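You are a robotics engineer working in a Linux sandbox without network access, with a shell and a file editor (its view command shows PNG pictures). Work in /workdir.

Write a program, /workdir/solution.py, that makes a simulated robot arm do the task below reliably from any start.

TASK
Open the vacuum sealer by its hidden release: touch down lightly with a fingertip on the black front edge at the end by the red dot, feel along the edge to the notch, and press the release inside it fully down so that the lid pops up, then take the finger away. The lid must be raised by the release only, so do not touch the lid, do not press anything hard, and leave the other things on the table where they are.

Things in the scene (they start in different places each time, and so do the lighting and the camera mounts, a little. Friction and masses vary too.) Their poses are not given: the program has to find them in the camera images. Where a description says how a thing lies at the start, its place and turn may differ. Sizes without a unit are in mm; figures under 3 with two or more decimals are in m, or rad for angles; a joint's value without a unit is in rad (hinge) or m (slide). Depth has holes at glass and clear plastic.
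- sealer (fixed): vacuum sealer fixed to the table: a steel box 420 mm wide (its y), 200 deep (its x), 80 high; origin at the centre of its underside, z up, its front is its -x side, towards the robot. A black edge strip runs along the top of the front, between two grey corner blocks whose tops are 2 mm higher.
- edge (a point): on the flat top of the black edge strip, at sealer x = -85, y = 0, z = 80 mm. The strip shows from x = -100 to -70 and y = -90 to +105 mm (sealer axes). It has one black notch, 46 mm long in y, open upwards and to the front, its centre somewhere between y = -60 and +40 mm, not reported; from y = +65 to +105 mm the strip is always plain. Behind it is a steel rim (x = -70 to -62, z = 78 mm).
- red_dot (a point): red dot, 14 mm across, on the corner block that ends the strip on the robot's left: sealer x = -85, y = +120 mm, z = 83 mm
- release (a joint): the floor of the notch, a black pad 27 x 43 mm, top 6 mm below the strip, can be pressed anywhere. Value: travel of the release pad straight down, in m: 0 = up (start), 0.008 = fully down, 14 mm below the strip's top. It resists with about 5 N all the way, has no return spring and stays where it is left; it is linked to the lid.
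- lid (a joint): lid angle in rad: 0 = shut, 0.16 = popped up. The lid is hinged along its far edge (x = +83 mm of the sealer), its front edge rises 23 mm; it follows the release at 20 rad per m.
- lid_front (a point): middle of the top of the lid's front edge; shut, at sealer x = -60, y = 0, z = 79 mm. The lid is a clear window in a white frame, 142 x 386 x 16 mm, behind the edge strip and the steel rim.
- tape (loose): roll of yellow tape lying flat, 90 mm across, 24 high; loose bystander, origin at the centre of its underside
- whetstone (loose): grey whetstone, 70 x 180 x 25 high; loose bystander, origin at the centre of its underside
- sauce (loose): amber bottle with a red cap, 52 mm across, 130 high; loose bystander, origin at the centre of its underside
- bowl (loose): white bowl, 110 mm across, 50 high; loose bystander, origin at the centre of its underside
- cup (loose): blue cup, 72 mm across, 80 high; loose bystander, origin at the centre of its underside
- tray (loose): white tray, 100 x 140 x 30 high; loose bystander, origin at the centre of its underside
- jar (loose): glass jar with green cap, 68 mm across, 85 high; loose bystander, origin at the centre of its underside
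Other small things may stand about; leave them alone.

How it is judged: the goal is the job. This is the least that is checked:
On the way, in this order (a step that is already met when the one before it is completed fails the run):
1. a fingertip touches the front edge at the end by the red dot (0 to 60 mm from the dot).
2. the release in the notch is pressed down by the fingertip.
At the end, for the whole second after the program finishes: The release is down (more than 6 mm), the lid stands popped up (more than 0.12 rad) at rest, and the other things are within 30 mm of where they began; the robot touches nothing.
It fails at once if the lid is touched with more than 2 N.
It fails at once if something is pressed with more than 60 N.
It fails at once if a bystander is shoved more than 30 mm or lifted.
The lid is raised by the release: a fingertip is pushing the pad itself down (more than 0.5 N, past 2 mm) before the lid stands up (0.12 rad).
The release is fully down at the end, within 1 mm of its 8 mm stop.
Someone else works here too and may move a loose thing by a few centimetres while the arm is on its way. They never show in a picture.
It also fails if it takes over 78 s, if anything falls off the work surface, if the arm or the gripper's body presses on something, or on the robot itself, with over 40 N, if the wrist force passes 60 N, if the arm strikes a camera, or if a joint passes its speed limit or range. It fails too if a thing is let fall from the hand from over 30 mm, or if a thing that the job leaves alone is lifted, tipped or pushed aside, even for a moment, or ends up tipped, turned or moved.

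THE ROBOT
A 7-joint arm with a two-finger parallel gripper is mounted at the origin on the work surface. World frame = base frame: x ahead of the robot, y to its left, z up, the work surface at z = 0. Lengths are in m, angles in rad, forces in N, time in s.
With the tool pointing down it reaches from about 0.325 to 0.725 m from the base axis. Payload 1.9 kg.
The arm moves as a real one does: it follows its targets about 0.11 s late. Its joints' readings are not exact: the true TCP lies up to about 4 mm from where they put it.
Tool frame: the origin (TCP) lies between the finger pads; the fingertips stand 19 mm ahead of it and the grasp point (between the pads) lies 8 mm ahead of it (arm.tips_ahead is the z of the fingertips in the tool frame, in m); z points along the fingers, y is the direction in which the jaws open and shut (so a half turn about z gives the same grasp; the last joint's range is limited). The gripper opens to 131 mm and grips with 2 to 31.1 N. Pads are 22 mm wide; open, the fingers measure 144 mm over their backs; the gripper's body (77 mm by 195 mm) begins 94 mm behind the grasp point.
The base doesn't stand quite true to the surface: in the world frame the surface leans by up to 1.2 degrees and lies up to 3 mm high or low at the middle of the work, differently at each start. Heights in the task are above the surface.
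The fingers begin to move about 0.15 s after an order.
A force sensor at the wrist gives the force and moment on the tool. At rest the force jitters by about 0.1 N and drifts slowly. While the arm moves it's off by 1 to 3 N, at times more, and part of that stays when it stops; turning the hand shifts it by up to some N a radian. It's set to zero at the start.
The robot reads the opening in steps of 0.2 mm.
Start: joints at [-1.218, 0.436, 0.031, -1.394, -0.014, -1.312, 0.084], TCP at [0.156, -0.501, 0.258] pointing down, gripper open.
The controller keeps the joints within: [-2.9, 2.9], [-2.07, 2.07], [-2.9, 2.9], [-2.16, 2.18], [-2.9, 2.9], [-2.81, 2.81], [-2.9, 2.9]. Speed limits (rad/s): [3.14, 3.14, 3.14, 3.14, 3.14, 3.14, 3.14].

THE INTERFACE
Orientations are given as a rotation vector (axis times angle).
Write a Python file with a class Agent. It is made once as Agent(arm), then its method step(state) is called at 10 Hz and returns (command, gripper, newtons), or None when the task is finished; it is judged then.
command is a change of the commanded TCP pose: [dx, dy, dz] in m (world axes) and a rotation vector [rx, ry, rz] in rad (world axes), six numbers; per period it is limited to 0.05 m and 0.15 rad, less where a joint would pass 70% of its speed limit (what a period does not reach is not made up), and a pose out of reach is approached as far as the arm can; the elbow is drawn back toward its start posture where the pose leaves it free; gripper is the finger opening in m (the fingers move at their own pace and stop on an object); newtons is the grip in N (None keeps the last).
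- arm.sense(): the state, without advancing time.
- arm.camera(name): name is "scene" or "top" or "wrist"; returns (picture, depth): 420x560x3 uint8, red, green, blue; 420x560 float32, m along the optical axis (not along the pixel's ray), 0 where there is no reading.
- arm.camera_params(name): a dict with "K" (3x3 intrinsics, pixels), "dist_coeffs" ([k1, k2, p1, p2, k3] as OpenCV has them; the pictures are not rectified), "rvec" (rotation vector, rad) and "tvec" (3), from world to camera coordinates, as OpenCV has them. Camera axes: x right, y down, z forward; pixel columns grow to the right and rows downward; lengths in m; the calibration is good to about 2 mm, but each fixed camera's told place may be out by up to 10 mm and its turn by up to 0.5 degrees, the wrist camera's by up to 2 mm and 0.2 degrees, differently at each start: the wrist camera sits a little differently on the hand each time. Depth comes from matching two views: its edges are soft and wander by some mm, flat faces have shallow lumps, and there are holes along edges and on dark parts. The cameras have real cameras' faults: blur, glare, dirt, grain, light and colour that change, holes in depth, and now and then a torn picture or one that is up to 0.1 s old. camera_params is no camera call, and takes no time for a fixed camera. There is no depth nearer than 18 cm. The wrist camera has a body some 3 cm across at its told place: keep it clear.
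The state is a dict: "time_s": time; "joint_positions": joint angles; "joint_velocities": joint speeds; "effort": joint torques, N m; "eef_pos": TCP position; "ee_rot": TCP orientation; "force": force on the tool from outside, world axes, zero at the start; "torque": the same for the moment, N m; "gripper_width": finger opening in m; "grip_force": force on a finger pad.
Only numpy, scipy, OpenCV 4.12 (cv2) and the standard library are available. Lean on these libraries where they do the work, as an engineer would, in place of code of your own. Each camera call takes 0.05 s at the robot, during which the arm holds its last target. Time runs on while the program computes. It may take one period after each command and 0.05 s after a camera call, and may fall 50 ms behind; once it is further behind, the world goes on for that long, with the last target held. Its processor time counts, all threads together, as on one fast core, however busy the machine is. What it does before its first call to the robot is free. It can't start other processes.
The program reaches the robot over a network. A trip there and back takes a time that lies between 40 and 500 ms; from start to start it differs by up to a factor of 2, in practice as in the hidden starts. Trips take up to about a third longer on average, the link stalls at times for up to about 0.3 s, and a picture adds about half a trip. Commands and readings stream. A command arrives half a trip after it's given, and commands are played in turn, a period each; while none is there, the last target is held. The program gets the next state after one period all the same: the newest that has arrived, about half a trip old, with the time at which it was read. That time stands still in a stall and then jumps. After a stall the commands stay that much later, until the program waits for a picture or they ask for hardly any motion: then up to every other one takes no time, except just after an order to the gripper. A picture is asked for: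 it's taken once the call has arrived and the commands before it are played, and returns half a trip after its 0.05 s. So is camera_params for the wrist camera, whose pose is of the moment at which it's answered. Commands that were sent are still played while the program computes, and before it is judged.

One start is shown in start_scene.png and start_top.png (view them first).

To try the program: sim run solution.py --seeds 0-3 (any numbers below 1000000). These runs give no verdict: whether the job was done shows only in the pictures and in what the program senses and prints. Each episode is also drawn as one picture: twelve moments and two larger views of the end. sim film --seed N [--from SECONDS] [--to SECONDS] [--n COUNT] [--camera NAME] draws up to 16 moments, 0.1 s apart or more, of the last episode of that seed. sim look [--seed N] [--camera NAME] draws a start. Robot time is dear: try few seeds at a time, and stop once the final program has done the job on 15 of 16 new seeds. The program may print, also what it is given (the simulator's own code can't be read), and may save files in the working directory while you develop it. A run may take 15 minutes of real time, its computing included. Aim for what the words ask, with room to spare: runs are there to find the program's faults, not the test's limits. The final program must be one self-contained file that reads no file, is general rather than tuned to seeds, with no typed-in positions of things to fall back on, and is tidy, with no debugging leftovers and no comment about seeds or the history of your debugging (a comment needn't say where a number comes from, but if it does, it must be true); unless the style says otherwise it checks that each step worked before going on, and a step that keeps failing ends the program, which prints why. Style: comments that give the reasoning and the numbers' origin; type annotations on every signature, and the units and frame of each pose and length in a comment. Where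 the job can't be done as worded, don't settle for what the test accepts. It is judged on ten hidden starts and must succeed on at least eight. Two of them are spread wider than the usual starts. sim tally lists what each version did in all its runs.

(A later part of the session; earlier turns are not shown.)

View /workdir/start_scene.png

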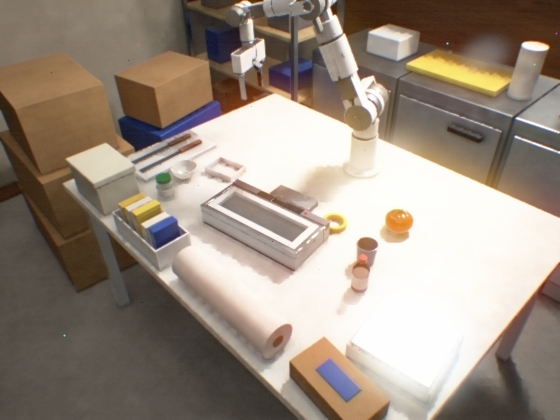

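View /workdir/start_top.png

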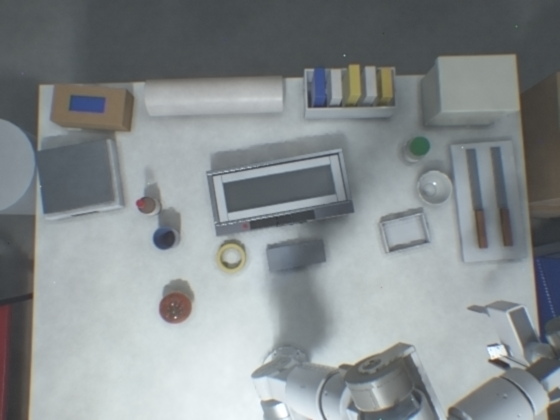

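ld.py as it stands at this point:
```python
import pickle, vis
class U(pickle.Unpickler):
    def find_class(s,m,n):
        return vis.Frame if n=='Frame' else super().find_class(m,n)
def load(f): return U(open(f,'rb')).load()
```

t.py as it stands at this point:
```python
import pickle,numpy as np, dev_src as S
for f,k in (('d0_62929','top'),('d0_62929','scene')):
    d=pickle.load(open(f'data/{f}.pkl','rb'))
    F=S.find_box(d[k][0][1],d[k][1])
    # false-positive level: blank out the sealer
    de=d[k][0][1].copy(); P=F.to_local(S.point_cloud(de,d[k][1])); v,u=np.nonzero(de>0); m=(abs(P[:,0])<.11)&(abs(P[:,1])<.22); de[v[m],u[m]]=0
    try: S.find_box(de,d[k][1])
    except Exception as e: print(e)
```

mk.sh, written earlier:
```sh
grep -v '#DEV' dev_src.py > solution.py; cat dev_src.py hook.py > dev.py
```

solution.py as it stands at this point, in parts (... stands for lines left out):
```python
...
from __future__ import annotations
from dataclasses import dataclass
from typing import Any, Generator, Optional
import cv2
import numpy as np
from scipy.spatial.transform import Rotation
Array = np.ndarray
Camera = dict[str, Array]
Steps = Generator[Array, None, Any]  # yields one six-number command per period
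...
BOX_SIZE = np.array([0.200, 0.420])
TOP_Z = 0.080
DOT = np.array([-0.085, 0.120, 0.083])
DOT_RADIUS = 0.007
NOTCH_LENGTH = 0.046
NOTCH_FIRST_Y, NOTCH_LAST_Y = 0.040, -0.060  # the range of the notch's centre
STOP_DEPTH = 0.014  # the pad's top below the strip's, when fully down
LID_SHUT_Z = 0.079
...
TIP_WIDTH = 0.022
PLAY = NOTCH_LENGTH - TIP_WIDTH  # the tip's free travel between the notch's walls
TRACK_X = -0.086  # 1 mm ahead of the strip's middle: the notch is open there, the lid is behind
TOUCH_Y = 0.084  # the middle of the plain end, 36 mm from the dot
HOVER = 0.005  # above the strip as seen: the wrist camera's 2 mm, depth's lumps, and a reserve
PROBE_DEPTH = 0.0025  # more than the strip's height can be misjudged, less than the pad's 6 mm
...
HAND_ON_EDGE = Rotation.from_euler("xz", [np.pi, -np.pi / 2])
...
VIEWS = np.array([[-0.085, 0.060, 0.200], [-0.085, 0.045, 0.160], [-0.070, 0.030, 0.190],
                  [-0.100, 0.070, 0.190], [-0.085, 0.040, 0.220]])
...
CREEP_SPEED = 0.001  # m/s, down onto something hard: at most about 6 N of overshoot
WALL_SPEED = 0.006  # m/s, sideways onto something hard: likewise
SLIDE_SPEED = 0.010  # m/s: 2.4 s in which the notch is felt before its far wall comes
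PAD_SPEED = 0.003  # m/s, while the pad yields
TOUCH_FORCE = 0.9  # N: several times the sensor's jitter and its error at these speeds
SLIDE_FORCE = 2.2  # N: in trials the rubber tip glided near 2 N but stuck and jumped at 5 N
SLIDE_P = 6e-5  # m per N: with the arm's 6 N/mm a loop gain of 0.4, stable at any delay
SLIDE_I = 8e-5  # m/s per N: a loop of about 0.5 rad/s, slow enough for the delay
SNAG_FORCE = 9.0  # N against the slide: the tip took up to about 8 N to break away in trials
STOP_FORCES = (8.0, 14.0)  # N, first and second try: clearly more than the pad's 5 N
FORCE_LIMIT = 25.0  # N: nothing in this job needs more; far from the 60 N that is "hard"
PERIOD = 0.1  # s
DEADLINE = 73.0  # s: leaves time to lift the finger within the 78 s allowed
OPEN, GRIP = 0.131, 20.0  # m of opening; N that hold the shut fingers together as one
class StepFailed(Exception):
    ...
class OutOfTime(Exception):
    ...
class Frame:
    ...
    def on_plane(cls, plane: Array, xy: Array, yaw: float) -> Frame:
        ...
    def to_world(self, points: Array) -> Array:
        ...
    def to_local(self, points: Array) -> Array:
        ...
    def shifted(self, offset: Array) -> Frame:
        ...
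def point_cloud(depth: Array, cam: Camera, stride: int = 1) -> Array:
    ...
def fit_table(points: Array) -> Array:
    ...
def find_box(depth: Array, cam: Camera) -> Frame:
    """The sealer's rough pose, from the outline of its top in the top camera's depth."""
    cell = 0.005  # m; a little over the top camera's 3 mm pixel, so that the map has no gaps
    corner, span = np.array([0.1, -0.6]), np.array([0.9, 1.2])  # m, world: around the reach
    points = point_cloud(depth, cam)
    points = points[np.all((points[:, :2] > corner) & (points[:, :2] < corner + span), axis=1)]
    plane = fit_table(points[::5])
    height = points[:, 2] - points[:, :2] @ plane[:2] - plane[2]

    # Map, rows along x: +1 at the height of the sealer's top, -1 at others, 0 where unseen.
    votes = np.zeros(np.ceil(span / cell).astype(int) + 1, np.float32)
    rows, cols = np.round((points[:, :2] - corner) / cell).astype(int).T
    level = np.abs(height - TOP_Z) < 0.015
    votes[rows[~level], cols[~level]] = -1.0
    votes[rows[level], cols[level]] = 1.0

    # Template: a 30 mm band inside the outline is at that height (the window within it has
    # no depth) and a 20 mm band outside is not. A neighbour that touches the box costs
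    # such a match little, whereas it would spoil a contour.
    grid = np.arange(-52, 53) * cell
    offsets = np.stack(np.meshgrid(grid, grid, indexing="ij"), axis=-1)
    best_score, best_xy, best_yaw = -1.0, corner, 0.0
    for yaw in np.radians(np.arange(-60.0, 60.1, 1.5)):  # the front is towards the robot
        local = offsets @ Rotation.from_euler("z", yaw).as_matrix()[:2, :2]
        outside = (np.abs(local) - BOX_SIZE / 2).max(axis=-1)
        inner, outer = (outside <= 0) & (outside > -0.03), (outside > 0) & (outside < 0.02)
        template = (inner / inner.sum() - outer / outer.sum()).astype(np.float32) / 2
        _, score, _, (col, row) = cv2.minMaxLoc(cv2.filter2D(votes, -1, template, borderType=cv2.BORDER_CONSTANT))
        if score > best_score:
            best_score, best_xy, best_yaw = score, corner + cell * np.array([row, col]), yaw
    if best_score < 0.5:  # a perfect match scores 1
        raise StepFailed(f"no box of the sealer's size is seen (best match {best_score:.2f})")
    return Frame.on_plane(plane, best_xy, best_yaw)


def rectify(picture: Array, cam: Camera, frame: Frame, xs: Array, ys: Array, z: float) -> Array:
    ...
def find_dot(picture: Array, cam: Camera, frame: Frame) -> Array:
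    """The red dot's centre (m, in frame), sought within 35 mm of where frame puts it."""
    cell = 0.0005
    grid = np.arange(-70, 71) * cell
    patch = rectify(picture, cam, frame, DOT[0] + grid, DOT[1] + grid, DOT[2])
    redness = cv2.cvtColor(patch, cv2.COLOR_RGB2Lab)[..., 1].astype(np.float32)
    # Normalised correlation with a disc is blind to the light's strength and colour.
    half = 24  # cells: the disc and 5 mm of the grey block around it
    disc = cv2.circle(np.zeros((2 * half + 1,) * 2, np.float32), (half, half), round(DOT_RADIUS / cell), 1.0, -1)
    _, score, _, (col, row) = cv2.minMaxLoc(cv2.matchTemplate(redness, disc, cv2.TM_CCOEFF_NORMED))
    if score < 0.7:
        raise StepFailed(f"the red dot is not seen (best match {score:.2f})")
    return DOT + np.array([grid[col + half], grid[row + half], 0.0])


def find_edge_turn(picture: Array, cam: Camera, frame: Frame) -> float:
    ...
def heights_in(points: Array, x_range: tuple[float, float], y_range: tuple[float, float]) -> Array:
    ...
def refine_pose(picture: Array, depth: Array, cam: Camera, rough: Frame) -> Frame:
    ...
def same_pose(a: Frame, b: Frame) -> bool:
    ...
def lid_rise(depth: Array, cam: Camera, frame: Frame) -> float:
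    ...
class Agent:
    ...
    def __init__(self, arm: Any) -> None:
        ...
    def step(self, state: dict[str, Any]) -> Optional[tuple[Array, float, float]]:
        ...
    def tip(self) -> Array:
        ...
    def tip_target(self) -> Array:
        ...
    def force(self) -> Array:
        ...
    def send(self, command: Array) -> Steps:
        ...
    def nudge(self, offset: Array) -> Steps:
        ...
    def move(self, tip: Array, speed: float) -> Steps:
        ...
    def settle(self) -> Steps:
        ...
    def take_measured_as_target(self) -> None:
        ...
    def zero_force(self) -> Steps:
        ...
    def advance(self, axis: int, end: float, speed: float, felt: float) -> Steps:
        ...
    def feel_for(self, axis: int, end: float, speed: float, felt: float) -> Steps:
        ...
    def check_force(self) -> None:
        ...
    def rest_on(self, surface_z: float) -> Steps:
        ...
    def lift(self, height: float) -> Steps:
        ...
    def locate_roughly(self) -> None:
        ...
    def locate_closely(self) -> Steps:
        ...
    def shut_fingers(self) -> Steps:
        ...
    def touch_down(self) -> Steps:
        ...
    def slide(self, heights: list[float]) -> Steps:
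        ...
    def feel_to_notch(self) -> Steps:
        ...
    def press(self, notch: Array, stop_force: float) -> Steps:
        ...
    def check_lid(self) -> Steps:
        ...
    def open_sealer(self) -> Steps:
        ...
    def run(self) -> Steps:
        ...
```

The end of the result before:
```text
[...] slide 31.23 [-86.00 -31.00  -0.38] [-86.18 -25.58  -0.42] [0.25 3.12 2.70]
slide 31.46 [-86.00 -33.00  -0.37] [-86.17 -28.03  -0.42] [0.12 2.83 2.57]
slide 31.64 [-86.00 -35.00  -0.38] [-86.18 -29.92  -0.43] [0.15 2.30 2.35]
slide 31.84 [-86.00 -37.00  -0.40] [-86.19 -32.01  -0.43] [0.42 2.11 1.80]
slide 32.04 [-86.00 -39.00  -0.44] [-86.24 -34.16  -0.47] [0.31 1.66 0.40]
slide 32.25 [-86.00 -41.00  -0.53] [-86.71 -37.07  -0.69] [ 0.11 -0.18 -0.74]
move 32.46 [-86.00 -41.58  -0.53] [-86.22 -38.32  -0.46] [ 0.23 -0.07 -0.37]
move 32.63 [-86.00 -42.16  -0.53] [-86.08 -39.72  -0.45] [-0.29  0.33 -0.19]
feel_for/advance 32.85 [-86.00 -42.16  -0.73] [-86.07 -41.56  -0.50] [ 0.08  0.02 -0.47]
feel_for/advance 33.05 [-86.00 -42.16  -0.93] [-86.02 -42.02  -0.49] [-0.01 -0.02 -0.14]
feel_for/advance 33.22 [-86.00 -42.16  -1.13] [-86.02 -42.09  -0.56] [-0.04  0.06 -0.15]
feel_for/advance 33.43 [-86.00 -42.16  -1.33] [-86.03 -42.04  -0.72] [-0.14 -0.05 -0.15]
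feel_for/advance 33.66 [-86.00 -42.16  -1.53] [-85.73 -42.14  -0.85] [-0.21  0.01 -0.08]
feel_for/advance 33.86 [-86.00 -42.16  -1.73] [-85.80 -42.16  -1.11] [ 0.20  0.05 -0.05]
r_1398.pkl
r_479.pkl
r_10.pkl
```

```bash
cd /workdir; sed -i 's/if best_score < 0.5:  # a perfect match scores 1/if best_score < 0.45:  # in trials the sealer scored about 0.6 to 0.8, other things about 0.3/; s/    if score < 0.7:$/    if score < 0.7:  # the dot scored over 0.9 in trials/' dev_src.py; sh mk.sh; cat solution.py; awk 'length>110' solution.py
```

```text
"""Open the vacuum sealer by its hidden release.

The top camera finds the box roughly and the wrist camera finds the red dot and the
line of the edge. The shut fingers then touch down by the dot, slide along the edge
until the support under them ends (the notch), press the pad there to its stop and leave.

Units are m, rad, N and s throughout. Frames: "world" is the robot's base frame as the
joint readings give it; "sealer" is the task's (origin under the box's centre, -x front).
"""
from __future__ import annotations

from dataclasses import dataclass
from typing import Any, Generator, Optional

import cv2
import numpy as np
from scipy.spatial.transform import Rotation

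Array = np.ndarray
Camera = dict[str, Array]
Steps = Generator[Array, None, Any]  # yields one six-number command per period

# The sealer, from the task's description: m, sealer frame.
BOX_SIZE = np.array([0.200, 0.420])
TOP_Z = 0.080
DOT = np.array([-0.085, 0.120, 0.083])
DOT_RADIUS = 0.007
NOTCH_LENGTH = 0.046
NOTCH_FIRST_Y, NOTCH_LAST_Y = 0.040, -0.060  # the range of the notch's centre
STOP_DEPTH = 0.014  # the pad's top below the strip's, when fully down
LID_SHUT_Z = 0.079

# The fingertip's track: m, sealer frame. The shut fingers' tip is 22 mm wide and, in the
# wrist picture, about 15 mm thick. Held with its width along the edge, it has 7 mm to
# spare each side on the strip and 12 mm at each end of the notch.
TIP_WIDTH = 0.022
PLAY = NOTCH_LENGTH - TIP_WIDTH  # the tip's free travel between the notch's walls
TRACK_X = -0.086  # 1 mm ahead of the strip's middle: the notch is open there, the lid is behind
TOUCH_Y = 0.084  # the middle of the plain end, 36 mm from the dot
HOVER = 0.005  # above the strip as seen: the wrist camera's 2 mm, depth's lumps, and a reserve
PROBE_DEPTH = 0.0025  # more than the strip's height can be misjudged, less than the pad's 6 mm
# Tool axes to sealer axes: fingers down, with the wrist camera leading on the way to -y.
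HAND_ON_EDGE = Rotation.from_euler("xz", [np.pi, -np.pi / 2])
# Fingertip places for the wrist pictures (m, sealer). Each shows the dot and the whole
# strip between the open fingers, with glare and dirt in different places.
VIEWS = np.array([[-0.085, 0.060, 0.200], [-0.085, 0.045, 0.160], [-0.070, 0.030, 0.190],
                  [-0.100, 0.070, 0.190], [-0.085, 0.040, 0.220]])

# Touch. In trials the arm gave way by about 1 mm per 6 N upward and 1 mm per N sideways,
# and a contact is answered 0.4 s to 1 s late, so a speed sets the force that follows it.
CREEP_SPEED = 0.001  # m/s, down onto something hard: at most about 6 N of overshoot
WALL_SPEED = 0.006  # m/s, sideways onto something hard: likewise
SLIDE_SPEED = 0.010  # m/s: 2.4 s in which the notch is felt before its far wall comes
PAD_SPEED = 0.003  # m/s, while the pad yields
TOUCH_FORCE = 0.9  # N: several times the sensor's jitter and its error at these speeds
SLIDE_FORCE = 2.2  # N: in trials the rubber tip glided near 2 N but stuck and jumped at 5 N
SLIDE_P = 6e-5  # m per N: with the arm's 6 N/mm a loop gain of 0.4, stable at any delay
SLIDE_I = 8e-5  # m/s per N: a loop of about 0.5 rad/s, slow enough for the delay
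SNAG_FORCE = 9.0  # N against the slide: the tip took up to about 8 N to break away in trials
STOP_FORCES = (8.0, 14.0)  # N, first and second try: clearly more than the pad's 5 N
FORCE_LIMIT = 25.0  # N: nothing in this job needs more; far from the 60 N that is "hard"

PERIOD = 0.1  # s
DEADLINE = 73.0  # s: leaves time to lift the finger within the 78 s allowed
OPEN, GRIP = 0.131, 20.0  # m of opening; N that hold the shut fingers together as one


class StepFailed(Exception):
    """A step did not work; the message says why."""


class OutOfTime(Exception):
    """The time allowed is nearly used up, so nothing may be tried again."""


@dataclass
class Frame:
    """The sealer's pose in the world."""

    rot: Rotation  # sealer axes to world axes
    pos: Array  # the sealer's origin: m, world

    @classmethod
    def on_plane(cls, plane: Array, xy: Array, yaw: float) -> Frame:
        """Stand on the plane z = a x + b y + c at xy (m, world), turned by yaw (rad)."""
        lean = Rotation.align_vectors([[-plane[0], -plane[1], 1.0]], [[0.0, 0.0, 1.0]])[0]
        return cls(lean * Rotation.from_euler("z", yaw), np.r_[xy, plane @ np.r_[xy, 1.0]])

    def to_world(self, points: Array) -> Array:
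        """Points in m, from the sealer frame to the world."""
        return self.rot.apply(points) + self.pos

    def to_local(self, points: Array) -> Array:
        """Points in m, from the world to the sealer frame."""
        return self.rot.inv().apply(points - self.pos)

    def shifted(self, offset: Array) -> Frame:
        """This frame moved by offset (m, sealer axes)."""
        return Frame(self.rot, self.to_world(offset))


# ---------------------------------------------------------------- seeing

def point_cloud(depth: Array, cam: Camera, stride: int = 1) -> Array:
    """Every stride-th valid depth pixel as a point (m, world)."""
    v, u = (stride * index for index in np.nonzero(depth[::stride, ::stride] > 0))
    if len(u) == 0:
        raise StepFailed("the depth picture is empty")
    pixels = np.c_[u, v].astype(np.float32)[:, None]
    rays = cv2.undistortPoints(pixels, cam["K"], cam["dist_coeffs"])[:, 0]
    points = np.c_[rays, np.ones(len(rays))] * depth[v, u][:, None]
    return Rotation.from_rotvec(cam["rvec"]).inv().apply(points - cam["tvec"])


def fit_table(points: Array) -> Array:
    """(a, b, c) of the work surface z = a x + b y + c, from points (m, world)."""
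    design = np.c_[points[:, :2], np.ones(len(points))]
    plane = np.zeros(3)
    # The first band allows for the surface's lean and the camera's error; the narrower
    # ones shed the low things that lie on it.
    for band in (0.025, 0.012, 0.007, 0.004):
        near = np.abs(points[:, 2] - design @ plane) < band
        if near.sum() < 300:
            raise StepFailed("too little of the work surface is seen")
        plane = np.linalg.lstsq(design[near], points[near, 2], rcond=None)[0]
    return plane


def find_box(depth: Array, cam: Camera) -> Frame:
    """The sealer's rough pose, from the outline of its top in the top camera's depth."""
    cell = 0.005  # m; a little over the top camera's 3 mm pixel, so that the map has no gaps
    corner, span = np.array([0.1, -0.6]), np.array([0.9, 1.2])  # m, world: around the reach
    points = point_cloud(depth, cam)
    points = points[np.all((points[:, :2] > corner) & (points[:, :2] < corner + span), axis=1)]
    plane = fit_table(points[::5])
    height = points[:, 2] - points[:, :2] @ plane[:2] - plane[2]

    # Map, rows along x: +1 at the height of the sealer's top, -1 at others, 0 where unseen.
    votes = np.zeros(np.ceil(span / cell).astype(int) + 1, np.float32)
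    rows, cols = np.round((points[:, :2] - corner) / cell).astype(int).T
    level = np.abs(height - TOP_Z) < 0.015
    votes[rows[~level], cols[~level]] = -1.0
    votes[rows[level], cols[level]] = 1.0

    # Template: a 30 mm band inside the outline is at that height (the window within it has
    # no depth) and a 20 mm band outside is not. A neighbour that touches the box costs
    # such a match little, whereas it would spoil a contour.
    grid = np.arange(-52, 53) * cell
    offsets = np.stack(np.meshgrid(grid, grid, indexing="ij"), axis=-1)
    best_score, best_xy, best_yaw = -1.0, corner, 0.0
    for yaw in np.radians(np.arange(-60.0, 60.1, 1.5)):  # the front is towards the robot
        local = offsets @ Rotation.from_euler("z", yaw).as_matrix()[:2, :2]
        outside = (np.abs(local) - BOX_SIZE / 2).max(axis=-1)
        inner, outer = (outside <= 0) & (outside > -0.03), (outside > 0) & (outside < 0.02)
        template = (inner / inner.sum() - outer / outer.sum()).astype(np.float32) / 2
        _, score, _, (col, row) = cv2.minMaxLoc(cv2.filter2D(votes, -1, template, borderType=cv2.BORDER_CONSTANT))
        if score > best_score:
            best_score, best_xy, best_yaw = score, corner + cell * np.array([row, col]), yaw
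    if best_score < 0.45:  # in trials the sealer scored about 0.6 to 0.8, other things about 0.3
        raise StepFailed(f"no box of the sealer's size is seen (best match {best_score:.2f})")
    return Frame.on_plane(plane, best_xy, best_yaw)


def rectify(picture: Array, cam: Camera, frame: Frame, xs: Array, ys: Array, z: float) -> Array:
    """The picture laid on the plane at z, rows along ys, columns along xs (m, sealer)."""
    gx, gy = np.meshgrid(xs, ys)
    points = frame.to_world(np.c_[gx.ravel(), gy.ravel(), np.full(gx.size, z)])
    pixels = cv2.projectPoints(points, cam["rvec"], cam["tvec"], cam["K"], cam["dist_coeffs"])[0]
    pixels = pixels.reshape(*gx.shape, 2).astype(np.float32)
    return cv2.remap(picture, pixels, None, cv2.INTER_LINEAR, borderMode=cv2.BORDER_REPLICATE)


def find_dot(picture: Array, cam: Camera, frame: Frame) -> Array:
    """The red dot's centre (m, in frame), sought within 35 mm of where frame puts it."""
    cell = 0.0005
    grid = np.arange(-70, 71) * cell
    patch = rectify(picture, cam, frame, DOT[0] + grid, DOT[1] + grid, DOT[2])
    redness = cv2.cvtColor(patch, cv2.COLOR_RGB2Lab)[..., 1].astype(np.float32)
    # Normalised correlation with a disc is blind to the light's strength and colour.
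    half = 24  # cells: the disc and 5 mm of the grey block around it
    disc = cv2.circle(np.zeros((2 * half + 1,) * 2, np.float32), (half, half), round(DOT_RADIUS / cell), 1.0, -1)
    _, score, _, (col, row) = cv2.minMaxLoc(cv2.matchTemplate(redness, disc, cv2.TM_CCOEFF_NORMED))
    if score < 0.7:  # the dot scored over 0.9 in trials
        raise StepFailed(f"the red dot is not seen (best match {score:.2f})")
    return DOT + np.array([grid[col + half], grid[row + half], 0.0])


def find_edge_turn(picture: Array, cam: Camera, frame: Frame) -> float:
    """The turn (rad, about z) from frame's y axis to the long lines of strip, rim and lid."""
    cell = 0.001
    xs, ys = np.arange(-0.125, -0.025, cell), np.arange(-0.080, 0.170, cell)
    grey = cv2.cvtColor(rectify(picture, cam, frame, xs, ys, TOP_Z), cv2.COLOR_RGB2GRAY)
    across = cv2.Sobel(cv2.GaussianBlur(grey.astype(np.float32), (0, 0), 1.0), -1, 1, 0)
    # Summed along the right direction, the lines give the sharpest profile.
    turns = np.radians(np.arange(-4.0, 4.01, 0.1))
    sharpness = []
    for turn in turns:
        shear = np.array([[1.0, np.tan(turn), -np.tan(turn) * len(ys) / 2], [0.0, 1.0, 0.0]])
        profile = cv2.warpAffine(across, shear, across.shape[::-1]).mean(axis=0)
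        sharpness.append(np.sum(profile ** 2))
    best = int(np.argmax(sharpness))
    if best in (0, len(turns) - 1):
        raise StepFailed("the edge's line disagrees with the box's outline")
    return float(turns[best])


def heights_in(points: Array, x_range: tuple[float, float], y_range: tuple[float, float]) -> Array:
    """The z of those points that lie over a rectangle (all in m, sealer)."""
    x, y, z = points.T
    return z[(x > x_range[0]) & (x < x_range[1]) & (y > y_range[0]) & (y < y_range[1])]


def refine_pose(picture: Array, depth: Array, cam: Camera, rough: Frame) -> Frame:
    """The sealer's pose from a wrist view: lean, then turn, then the dot and the strip's top."""
    points = point_cloud(depth, cam, stride=2)
    frame = Frame.on_plane(fit_table(points), rough.pos[:2], rough.rot.as_euler("ZYX")[0])
    frame = Frame(frame.rot * Rotation.from_euler("z", find_edge_turn(picture, cam, frame)), frame.pos)
    # The dot's place depends on the height assumed for it, and the reverse: go round twice.
    for _ in range(2):
        frame = frame.shifted(find_dot(picture, cam, frame) - DOT)
        local = frame.to_local(points)
        # The plain end of the strip and the block beside it (2 mm higher), so that holes
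        # in the black do no harm.
        tops = np.r_[heights_in(local, (-0.095, -0.075), (0.068, 0.100)),
                     heights_in(local, (-0.095, -0.075), (0.110, 0.140)) - 0.002]
        if len(tops) < 30 or abs(np.median(tops) - TOP_Z) > 0.008:
            raise StepFailed("the depth picture does not show the strip by the dot")
        frame = frame.shifted(np.array([0.0, 0.0, np.median(tops) - TOP_Z]))
    return frame


def same_pose(a: Frame, b: Frame) -> bool:
    """Whether two poses put both ends of the fingertip's track within 2.5 mm of each other."""
    ends = np.array([DOT, [TRACK_X, NOTCH_LAST_Y, TOP_Z]])
    return bool(np.linalg.norm(a.to_world(ends) - b.to_world(ends), axis=1).max() < 0.0025)


def lid_rise(depth: Array, cam: Camera, frame: Frame) -> float:
    """How far (m) the white frame at the lid's front stands above its shut height."""
    tops = heights_in(frame.to_local(point_cloud(depth, cam, stride=2)), (-0.054, -0.040), (-0.120, 0.120))
    tops = tops[tops < LID_SHUT_Z + 0.040]  # anything higher is the robot's own finger
    if len(tops) < 50:
        raise StepFailed("the depth picture does not show the lid")
    return float(np.median(tops) - LID_SHUT_Z)


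# ---------------------------------------------------------------- moving and feeling

class Agent:
    """Runs the job as a generator that yields one command per period."""

    def __init__(self, arm: Any) -> None:
        self.arm = arm
        self.state: dict[str, Any] = {}
        self.fresh = False  # whether the state is newer than the last; it is not in a stall
        self.deadline = DEADLINE  # s
        self.target = np.zeros(3)  # the commanded TCP position: m, world
        self.target_rot = Rotation.identity()  # the commanded tool axes to world axes
        self.opening = OPEN  # m
        self.force_zero = np.zeros(3)  # the sensor's reading in free air: N, world axes
        self.sealer = Frame(Rotation.identity(), np.zeros(3))  # set by the first picture
        self.steps = self.run()

    def step(self, state: dict[str, Any]) -> Optional[tuple[Array, float, float]]:
        self.fresh = not self.state or state["time_s"] > self.state["time_s"]
        self.state = state
        command = next(self.steps, None)
        if command is None:
            return None
        self.target = self.target + command[:3]
        self.target_rot = Rotation.from_rotvec(command[3:]) * self.target_rot
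        return command, self.opening, GRIP

    def tip(self) -> Array:
        """The fingertip's measured place (m, sealer), once the hand is square to the sealer."""
        return self.sealer.to_local(self.state["eef_pos"]) - [0.0, 0.0, self.arm.tips_ahead]

    def tip_target(self) -> Array:
        """The fingertip's commanded place (m, sealer)."""
        return self.sealer.to_local(self.target) - [0.0, 0.0, self.arm.tips_ahead]

    def force(self) -> Array:
        """The force on the fingertip (N, sealer axes)."""
        return self.sealer.rot.inv().apply(self.state["force"] - self.force_zero)

    def send(self, command: Array) -> Steps:
        """One period of command (m and rad, world axes), unless the time is up."""
        yield command
        if self.state["time_s"] > self.deadline:
            raise OutOfTime("the time is up")

    def nudge(self, offset: Array) -> Steps:
        """Move the target by offset (m, sealer axes) in one period."""
        yield from self.send(np.r_[self.sealer.rot.apply(offset), np.zeros(3)])

    def move(self, tip: Array, speed: float) -> Steps:
        """Take the fingertip to tip (m, sealer), hand square, at a mean speed in m/s."""
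        goal = self.sealer.to_world(np.add(tip, [0.0, 0.0, self.arm.tips_ahead]))
        turn = (self.sealer.rot * HAND_ON_EDGE * self.target_rot.inv()).as_rotvec()
        seconds = max(np.linalg.norm(goal - self.target) / speed, np.linalg.norm(turn) / 0.5, 0.4)
        share = np.linspace(0.0, 1.0, int(np.ceil(seconds / PERIOD)) + 1)
        share = share ** 2 * (3 - 2 * share)  # eased, so that the arm does not ring
        # Going round the base keeps a long move out of the unreachable ground near it.
        ends = np.array([[np.hypot(x, y), np.arctan2(y, x), z] for x, y, z in (self.target, goal)])
        radius, bearing, z = (ends[0] + np.outer(share, ends[1] - ends[0])).T
        path = np.c_[radius * np.cos(bearing), radius * np.sin(bearing), z]
        for offset, part in zip(np.diff(path, axis=0), np.diff(share)):
            yield from self.send(np.r_[offset, part * turn])

    def settle(self) -> Steps:
        """Hold until all commands have been played and the arm is still."""
        start = self.state["time_s"]
        places: list[Array] = []
        while self.state["time_s"] < start + 3.0:
            yield from self.send(np.zeros(6))
            if self.fresh:
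                places.append(self.state["eef_pos"])
            # The distance to the target tells rest from commands that are still under way;
            # after 1.2 s none can be, and what is left is contact or an offset.
            arrived = np.linalg.norm(self.state["eef_pos"] - self.target) < 0.0004
            still = len(places) >= 3 and np.ptp(places[-3:], axis=0).max() < 0.0002
            if still and (arrived or self.state["time_s"] > start + 1.2):
                return
        raise StepFailed("the arm does not come to rest")

    def take_measured_as_target(self) -> None:
        """Reset the tally of commands to the measured pose; only at rest in free air."""
        self.target = np.array(self.state["eef_pos"])
        self.target_rot = Rotation.from_rotvec(self.state["ee_rot"])

    def zero_force(self) -> Steps:
        """Take the sensor's reading at rest in free air as zero: each move shifts it."""
        readings: list[Array] = []
        while len(readings) < 5:
            yield from self.send(np.zeros(6))
            if self.fresh:
                readings.append(self.state["force"])
        self.force_zero = np.mean(readings, axis=0)

    def advance(self, axis: int, end: float, speed: float, felt: float) -> Steps:
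        """Move the target along the sealer's -axis to end (m) at speed (m/s).

        Stops when a force of felt (N) opposes the move and returns the fingertip's place
        (m, sealer) at that moment; returns None if end is reached with nothing felt.
        """
        while self.force()[axis] < felt:
            self.check_force()
            left = self.tip_target()[axis] - end
            if left < 1e-6:
                return None
            # No news, no motion: a stall must not add to the overshoot.
            yield from self.nudge(-np.eye(3)[axis] * min(left, speed * PERIOD) * self.fresh)
        return self.tip()

    def feel_for(self, axis: int, end: float, speed: float, felt: float) -> Steps:
        """As advance, but waits at the end for a contact whose news is still under way."""
        contact = yield from self.advance(axis, end, speed, felt)
        if contact is None:
            yield from self.settle()
            contact = self.tip() if self.force()[axis] >= felt else None
        return contact

    def check_force(self) -> None:
        """Give up a step in which the force is far beyond what it should need."""
        if np.linalg.norm(self.force()) > FORCE_LIMIT:
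            raise StepFailed(f"unexpected force on the finger: {np.round(self.force(), 1)} N")

    def rest_on(self, surface_z: float) -> Steps:
        """Take the target back up to the surface felt at surface_z (m, sealer).

        The joints' friction keeps the tip leaning on it; any more would wedge the rubber.
        """
        yield from self.nudge(np.array([0.0, 0.0, surface_z - self.tip_target()[2]]))

    def lift(self, height: float) -> Steps:
        """Raise the fingertip straight up from where it is to height (m) above the strip."""
        x, y, _ = self.tip()
        yield from self.move(np.array([x, y, TOP_Z + height]), 0.05)

    # ------------------------------------------------------------ the job's steps

    def locate_roughly(self) -> None:
        """Find the box with a fixed camera; the scene camera stands in if the top one fails."""
        for name in ("top", "top", "scene", "scene"):
            try:
                self.sealer = find_box(self.arm.camera(name)[1], self.arm.camera_params(name))
                return
            except StepFailed as error:
                print(f"{name} camera: {error}")
        raise StepFailed("the sealer was not found")

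    def locate_closely(self) -> Steps:
        """Look with the wrist camera until two views agree, which rules out a bad picture.

        The hand is turned as for the work and is near it, so most of the joints' error is
        the same in the picture and at the touch, and cancels.
        """
        seen: list[Frame] = []
        for view in VIEWS:
            far = np.linalg.norm(self.tip_target() - view) > 0.15
            yield from self.move(view, 0.22 if far else 0.06)
            yield from self.settle()
            self.take_measured_as_target()
            picture, depth = self.arm.camera("wrist")
            try:
                pose = refine_pose(picture, depth, self.arm.camera_params("wrist"), self.sealer)
            except StepFailed as error:
                print(f"wrist camera: {error}")
                continue
            if any(same_pose(pose, other) for other in seen):
                self.sealer = pose
                return
            seen.append(pose)
        raise StepFailed("no two wrist views agree on the sealer's pose")

    def shut_fingers(self) -> Steps:
        """Shut the fingers into one tip, before they come down to the lid's level."""
        self.opening = 0.0
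        for _ in range(30):  # 3 s; they take about 1 s
            yield from self.send(np.zeros(6))
            if self.state["gripper_width"] < 0.003:
                return
        raise StepFailed("the fingers do not shut")

    def touch_down(self) -> Steps:
        """Touch the strip's plain end by the dot; returns its height (m, sealer)."""
        yield from self.move(np.array([TRACK_X, TOUCH_Y, TOP_Z + 0.020]), 0.07)
        yield from self.move(np.array([TRACK_X, TOUCH_Y, TOP_Z + HOVER]), 0.02)
        yield from self.settle()
        yield from self.zero_force()
        contact = yield from self.feel_for(2, TOP_Z - HOVER, CREEP_SPEED, TOUCH_FORCE)
        if contact is None:
            raise StepFailed("the edge is not felt where it was seen")
        yield from self.settle()
        if self.force()[2] < TOUCH_FORCE:
            raise StepFailed("the touch on the edge did not last")
        yield from self.rest_on(contact[2])
        print(f"touched the edge {1e3 * (DOT[1] - contact[1]):.0f} mm from the dot")
        return float(contact[2])

    def slide(self, heights: list[float]) -> Steps:
        """Slide away from the dot at a light force until it feels like the notch.

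        Appends the strip's felt heights (m, sealer) to heights and returns the y (m, sealer)
        at which the fingertip should be clear of both the notch's walls.
        """
        gap: list[Array] = []  # the tip's place at each reading in a row without support
        error = 0.0  # N above SLIDE_FORCE, smoothed over about 0.3 s
        while self.tip()[1] > NOTCH_LAST_Y - PLAY / 2 - 0.003:
            self.check_force()
            if not self.fresh:
                yield from self.send(np.zeros(6))
                continue
            tip, (_, drag, support) = self.tip(), self.force()
            if support > TOUCH_FORCE:
                heights.append(tip[2])
            # Nearer the dot than the notch can be (with 4 mm for the pose), all is friction.
            if tip[1] < NOTCH_FIRST_Y + PLAY / 2 + 0.004:
                if drag > SNAG_FORCE:  # the far wall, should the gap have gone unnoticed
                    return tip[1] + PLAY / 3
                gap = gap + [tip] if support < 0.6 * TOUCH_FORCE else []
                # The rubber can skip on the plain strip too, but it cannot sink there; a
                # gap without sinking has to last longer to be worth a probe.
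                sunk = any(place[2] < np.median(heights[-10:]) - 0.0002 for place in gap)
                if len(gap) >= (4 if sunk else 9):
                    return gap[0][1] - PLAY / 3
            # PI control of the height. The tip's sticking makes peaks of force, which are
            # capped in the integral: summed in full they would lift the finger off.
            change = 0.3 * (support - SLIDE_FORCE - error)
            error += change
            rise = SLIDE_P * change + SLIDE_I * PERIOD * min(error, 1.5)
            yield from self.nudge(np.array([0.0, -SLIDE_SPEED * PERIOD, rise]))
        raise StepFailed("no notch was felt along the edge")

    def feel_to_notch(self) -> Steps:
        """From the dot to the notch by touch; returns the notch's middle at the strip's level (m, sealer)."""
        heights = [(yield from self.touch_down())]
        while True:  # ends with the notch, or with the strip in slide
            y = yield from self.slide(heights)
            strip_z = float(np.median(heights[-20:]))  # the last 20 mm or so
            yield from self.move(np.array([TRACK_X, y, self.tip_target()[2]]), SLIDE_SPEED)
            # In the notch the finger can sink; on the strip it meets the surface again.
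            contact = yield from self.feel_for(2, strip_z - PROBE_DEPTH, CREEP_SPEED, SLIDE_FORCE)
            if contact is None:
                break
            yield from self.rest_on(contact[2])
        # The far wall proves the notch, and places it better than a late loss of force does.
        yield from self.zero_force()
        wall = yield from self.feel_for(1, y - PLAY - 0.006, WALL_SPEED, 1.5 * TOUCH_FORCE)
        if wall is None:
            raise StepFailed("the gap in the edge has no far wall, so it is not the notch")
        print(f"felt the notch {1e3 * (DOT[1] - wall[1] - PLAY / 2):.0f} mm from the dot")
        return np.array([TRACK_X, wall[1] + PLAY / 2, strip_z])

    def press(self, notch: Array, stop_force: float) -> Steps:
        """Press the pad below notch (m, sealer) until its stop answers with stop_force (N)."""
        yield from self.move(notch - [0.0, 0.0, PROBE_DEPTH], 0.015)
        yield from self.settle()
        yield from self.zero_force()
        stop_z = notch[2] - STOP_DEPTH
        yield from self.advance(2, stop_z + 0.0005, PAD_SPEED, stop_force)
        # The target must go beyond the stop by as much as the arm gives way.
        contact = yield from self.feel_for(2, stop_z - 0.005, CREEP_SPEED, stop_force)
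        yield from self.settle()
        depth = notch[2] - self.tip()[2]
        print(f"pressed to {1e3 * depth:.1f} mm below the edge with {self.force()[2]:.1f} N")
        if contact is None or depth < STOP_DEPTH - 0.0007:  # inside the 1 mm that is allowed
            raise StepFailed("the release did not reach its stop")

    def check_lid(self) -> Steps:
        """Take the finger away and see that the lid stands up."""
        yield from self.lift(0.080)  # the lid is then beyond the camera's 18 cm blind range
        yield from self.settle()
        for _ in range(2):  # a second picture, in case the first is bad
            try:
                rise = lid_rise(self.arm.camera("wrist")[1], self.arm.camera_params("wrist"), self.sealer)
            except StepFailed as error:
                print(f"wrist camera: {error}")
                continue
            print(f"the lid stands {1e3 * rise:.0f} mm up")
            # That part of the frame is 130 mm from the hinge: 21 mm up when fully open.
            if rise > 0.017:
                return
        raise StepFailed("the lid is not seen to stand up")

    def open_sealer(self) -> Steps:
        """The whole job; each step by touch is given a second try."""
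        self.take_measured_as_target()
        self.locate_roughly()
        yield from self.locate_closely()
        yield from self.shut_fingers()
        for _ in range(2):
            try:
                notch = yield from self.feel_to_notch()
                break
            except StepFailed as error:
                print(f"feeling for the notch: {error}")
                yield from self.lift(0.020)
        else:
            raise StepFailed("the notch was not found in two tries")
        for stop_force in STOP_FORCES:
            try:
                yield from self.press(notch, stop_force)
                yield from self.check_lid()
                return
            except StepFailed as error:
                print(f"pressing the release: {error}")
                yield from self.move(notch + [0.0, 0.0, HOVER], 0.05)
        raise StepFailed("the sealer did not open in two presses")

    def run(self) -> Steps:
        """Do the job, or say why not and leave the finger clear of the sealer."""
        try:
            yield from self.open_sealer()
            print("done: the sealer is open")
        except (StepFailed, OutOfTime) as error:
            print(f"giving up: {error}")
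            self.deadline = np.inf
            if self.opening == 0.0:  # the fingers are shut only for the work at the edge
                yield from self.lift(0.080)
        _, score, _, (col, row) = cv2.minMaxLoc(cv2.filter2D(votes, -1, template, borderType=cv2.BORDER_CONSTANT))
    disc = cv2.circle(np.zeros((2 * half + 1,) * 2, np.float32), (half, half), round(DOT_RADIUS / cell), 1.0, -1)
```

```bash
cd /workdir; python3 - <<'E'
s=open('dev_src.py').read()
def rep(a,b):
    global s
    assert s.count(a)==1,a
    s=s.replace(a,b)
rep('''sought within 35 mm of where frame puts it."""
    cell = 0.0005
    grid = np.arange(-70, 71) * cell
''','''sought near where frame puts it."""
    cell = 0.0005  # m
    # 35 mm each way, for a fixed camera's 10 mm and 0.5 degrees, plus the template's half.
    grid = np.arange(-94, 95) * cell
''')
rep('''    disc = cv2.circle(np.zeros((2 * half + 1,) * 2, np.float32), (half, half), round(DOT_RADIUS / cell), 1.0, -1)
''','''    disc = np.zeros((2 * half + 1, 2 * half + 1), np.float32)
    cv2.circle(disc, (half, half), round(DOT_RADIUS / cell), 1.0, -1)
''')
rep('''        _, score, _, (col, row) = cv2.minMaxLoc(cv2.filter2D(votes, -1, template, borderType=cv2.BORDER_CONSTANT))
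''','''        match = cv2.filter2D(votes, -1, template, borderType=cv2.BORDER_CONSTANT)
        _, score, _, (col, row) = cv2.minMaxLoc(match)
''')
rep('''    cell = 0.001
    xs, ys = np.arange(-0.125, -0.025, cell)''','''    cell = 0.001  # m
    # m, sealer: from just ahead of the box, leaving out things on the table, to the window.
    xs, ys = np.arange(-0.108, -0.020, cell)''')
rep('''    frame = Frame(frame.rot * Rot''','''    frame = frame.shifted(find_dot(picture, cam, frame) - DOT)  # centres the lines' window
    frame = Frame(frame.rot * Rot''')
rep("from a wrist view: lean, then turn, then the dot and the strip's top.","from a wrist view: lean, turn, the dot's place and the strip's height.")
rep("the tip took up to about 8 N to break away in trials","about twice the drag of a moving tip in trials")
rep("at most about 6 N of overshoot","up to about 6 N of overshoot")
rep("after 1.2 s none can be, and what is left is contact or an offset.","1.2 s outlasts a trip, a stall and the arm's lag, so what is then left is\n            # contact or an offset.")
rep("while True:  # ends with the notch, or with the strip in slide","while True:  # slide fails at the strip's end, so this cannot go on for ever")
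rep('''"""From the dot to the notch by touch; returns the notch's middle at the strip's level (m, sealer)."""''','''"""Feel from the dot to the notch; returns its middle at the strip's level (m, sealer)."""''')
rep('''(a, b, c) of the work surface z = a x + b y + c, from points (m, world).''','''(a, b, c) of the work surface z = a x + b y + c (m, world), from points on and above it.''')
open('dev_src.py','w').write(s)
E
sh mk.sh; cat > t.py <<'E'
import glob,numpy as np, solution as S
from ld import load
for f in glob.glob('data/r_*'):
    d=load(f); p=d['pics']; F=S.find_box(p[0][1][1],p[0][2]); o=[]
    for sh in ([0,0,0],[.02,-.02,0],[-.02,.02,0]):
      for q in p[1:3]:
        G=S.refine_pose(*q[1],q[2],F.shifted(np.array(sh))); e=np.array([S.DOT,[-.086,-.06,.08]])
        o.append(np.abs(G.to_world(e)-d['F'].to_world(e)).max()*1e3)
    print(f,np.round(o,1))
E
python3 t.py; sim run solution.py --seeds 100-107
```

```text
data/r_1398.pkl [0.5 0.  0.5 0.  0.5 0. ]
data/r_1281.pkl [0.5 0.  0.5 0.  0.5 0. ]
data/r_664.pkl [0.5 0.  0.5 0.  0.5 0. ]
data/r_10.pkl [0.6 0.1 0.6 0.1 0.6 0.1]
data/r_479.pkl [0.2 0.3 0.2 0.3 0.2 0.3]
data/r_413.pkl [0.5 0.  0.5 0.  0.5 0. ]
seed 100: ran (49.77 s, 0.38 s of it while the program computed)
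  peaks (forces smoothed over 0.04 s; joint_speed as a share of its limit): {'wrist_N': 10.01, 'joint_speed': 0.29}
  printed:
    touched the edge 36 mm from the dot
    felt the notch 122 mm from the dot
    pressed to 13.9 mm below the edge with 9.4 N
    the lid stands 21 mm up
    done: the sealer is open
seed 101: ran (50.01 s, 0.39 s of it while the program computed)
  peaks (forces smoothed over 0.04 s; joint_speed as a share of its limit): {'wrist_N': 11.55, 'joint_speed': 0.27}
  printed:
    touched the edge 36 mm from the dot
    felt the notch 89 mm from the dot
    pressed to 13.7 mm below the edge with 9.7 N
    the lid stands 21 mm up
    done: the sealer is open
seed 102: ran (48.75 s, 0.28 s of it while the program computed)
  peaks (forces smoothed over 0.04 s; joint_speed as a share of its limit): {'wrist_N': 10.44, 'joint_speed': 0.29}
  printed:
    touched the edge 36 mm from the dot
    felt the notch 134 mm from the dot
    pressed to 13.9 mm below the edge with 10.1 N
    the lid stands 22 mm up
    done: the sealer is open
seed 103: ran (54.89 s, 0.33 s of it while the program computed)
  peaks (forces smoothed over 0.04 s; joint_speed as a share of its limit): {'wrist_N': 10.07, 'joint_speed': 0.27}
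  printed:
    touched the edge 36 mm from the dot
    felt the notch 172 mm from the dot
    pressed to 14.0 mm below the edge with 10.0 N
    the lid stands 22 mm up
    done: the sealer is open
seed 104: ran (48.68 s, 0.35 s of it while the program computed)
  peaks (forces smoothed over 0.04 s; joint_speed as a share of its limit): {'wrist_N': 10.08, 'joint_speed': 0.27}
  printed:
    touched the edge 36 mm from the dot
    felt the notch 106 mm from the dot
    pressed to 13.9 mm below the edge with 9.5 N
    the lid stands 21 mm up
    done: the sealer is open
seed 105: ran (53.03 s, 0.36 s of it while the program computed)
  peaks (forces smoothed over 0.04 s; joint_speed as a share of its limit): {'wrist_N': 10.0, 'joint_speed': 0.28}
  printed:
    touched the edge 36 mm from the dot
    felt the notch 160 mm from the dot
    pressed to 13.9 mm below the edge with 9.7 N
    the lid stands 22 mm up
    done: the sealer is open
seed 106: ran (76.29 s, 0.38 s of it while the program computed)
  peaks (forces smoothed over 0.04 s; joint_speed as a share of its limit): {'wrist_N': 13.74, 'joint_speed': 0.26}
  printed:
    touched the edge 36 mm from the dot
    giving up: the time is up
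seed 107: ran (54.1 s, 0.4 s of it while the program computed)
  peaks (forces smoothed over 0.04 s; joint_speed as a share of its limit): {'wrist_N': 9.83, 'joint_speed': 0.28}
  printed:
    touched the edge 36 mm from the dot
    felt the notch 173 mm from the dot
    pressed to 14.0 mm below the edge with 9.8 N
    the lid stands 22 mm up
    done: the sealer is open
seed 100 drawn, picture: /workdir/pics/film_20_100.png
seed 101 drawn, picture: /workdir/pics/film_20_101.png
seed 102 drawn, picture: /workdir/pics/film_20_102.png
seed 103 drawn, picture: /workdir/pics/film_20_103.png
seed 104 drawn, picture: /workdir/pics/film_20_104.png
seed 105 drawn, picture: /workdir/pics/film_20_105.png
seed 106 drawn, picture: /workdir/pics/film_20_106.png
seed 107 drawn, picture: /workdir/pics/film_20_107.png
8 run
```

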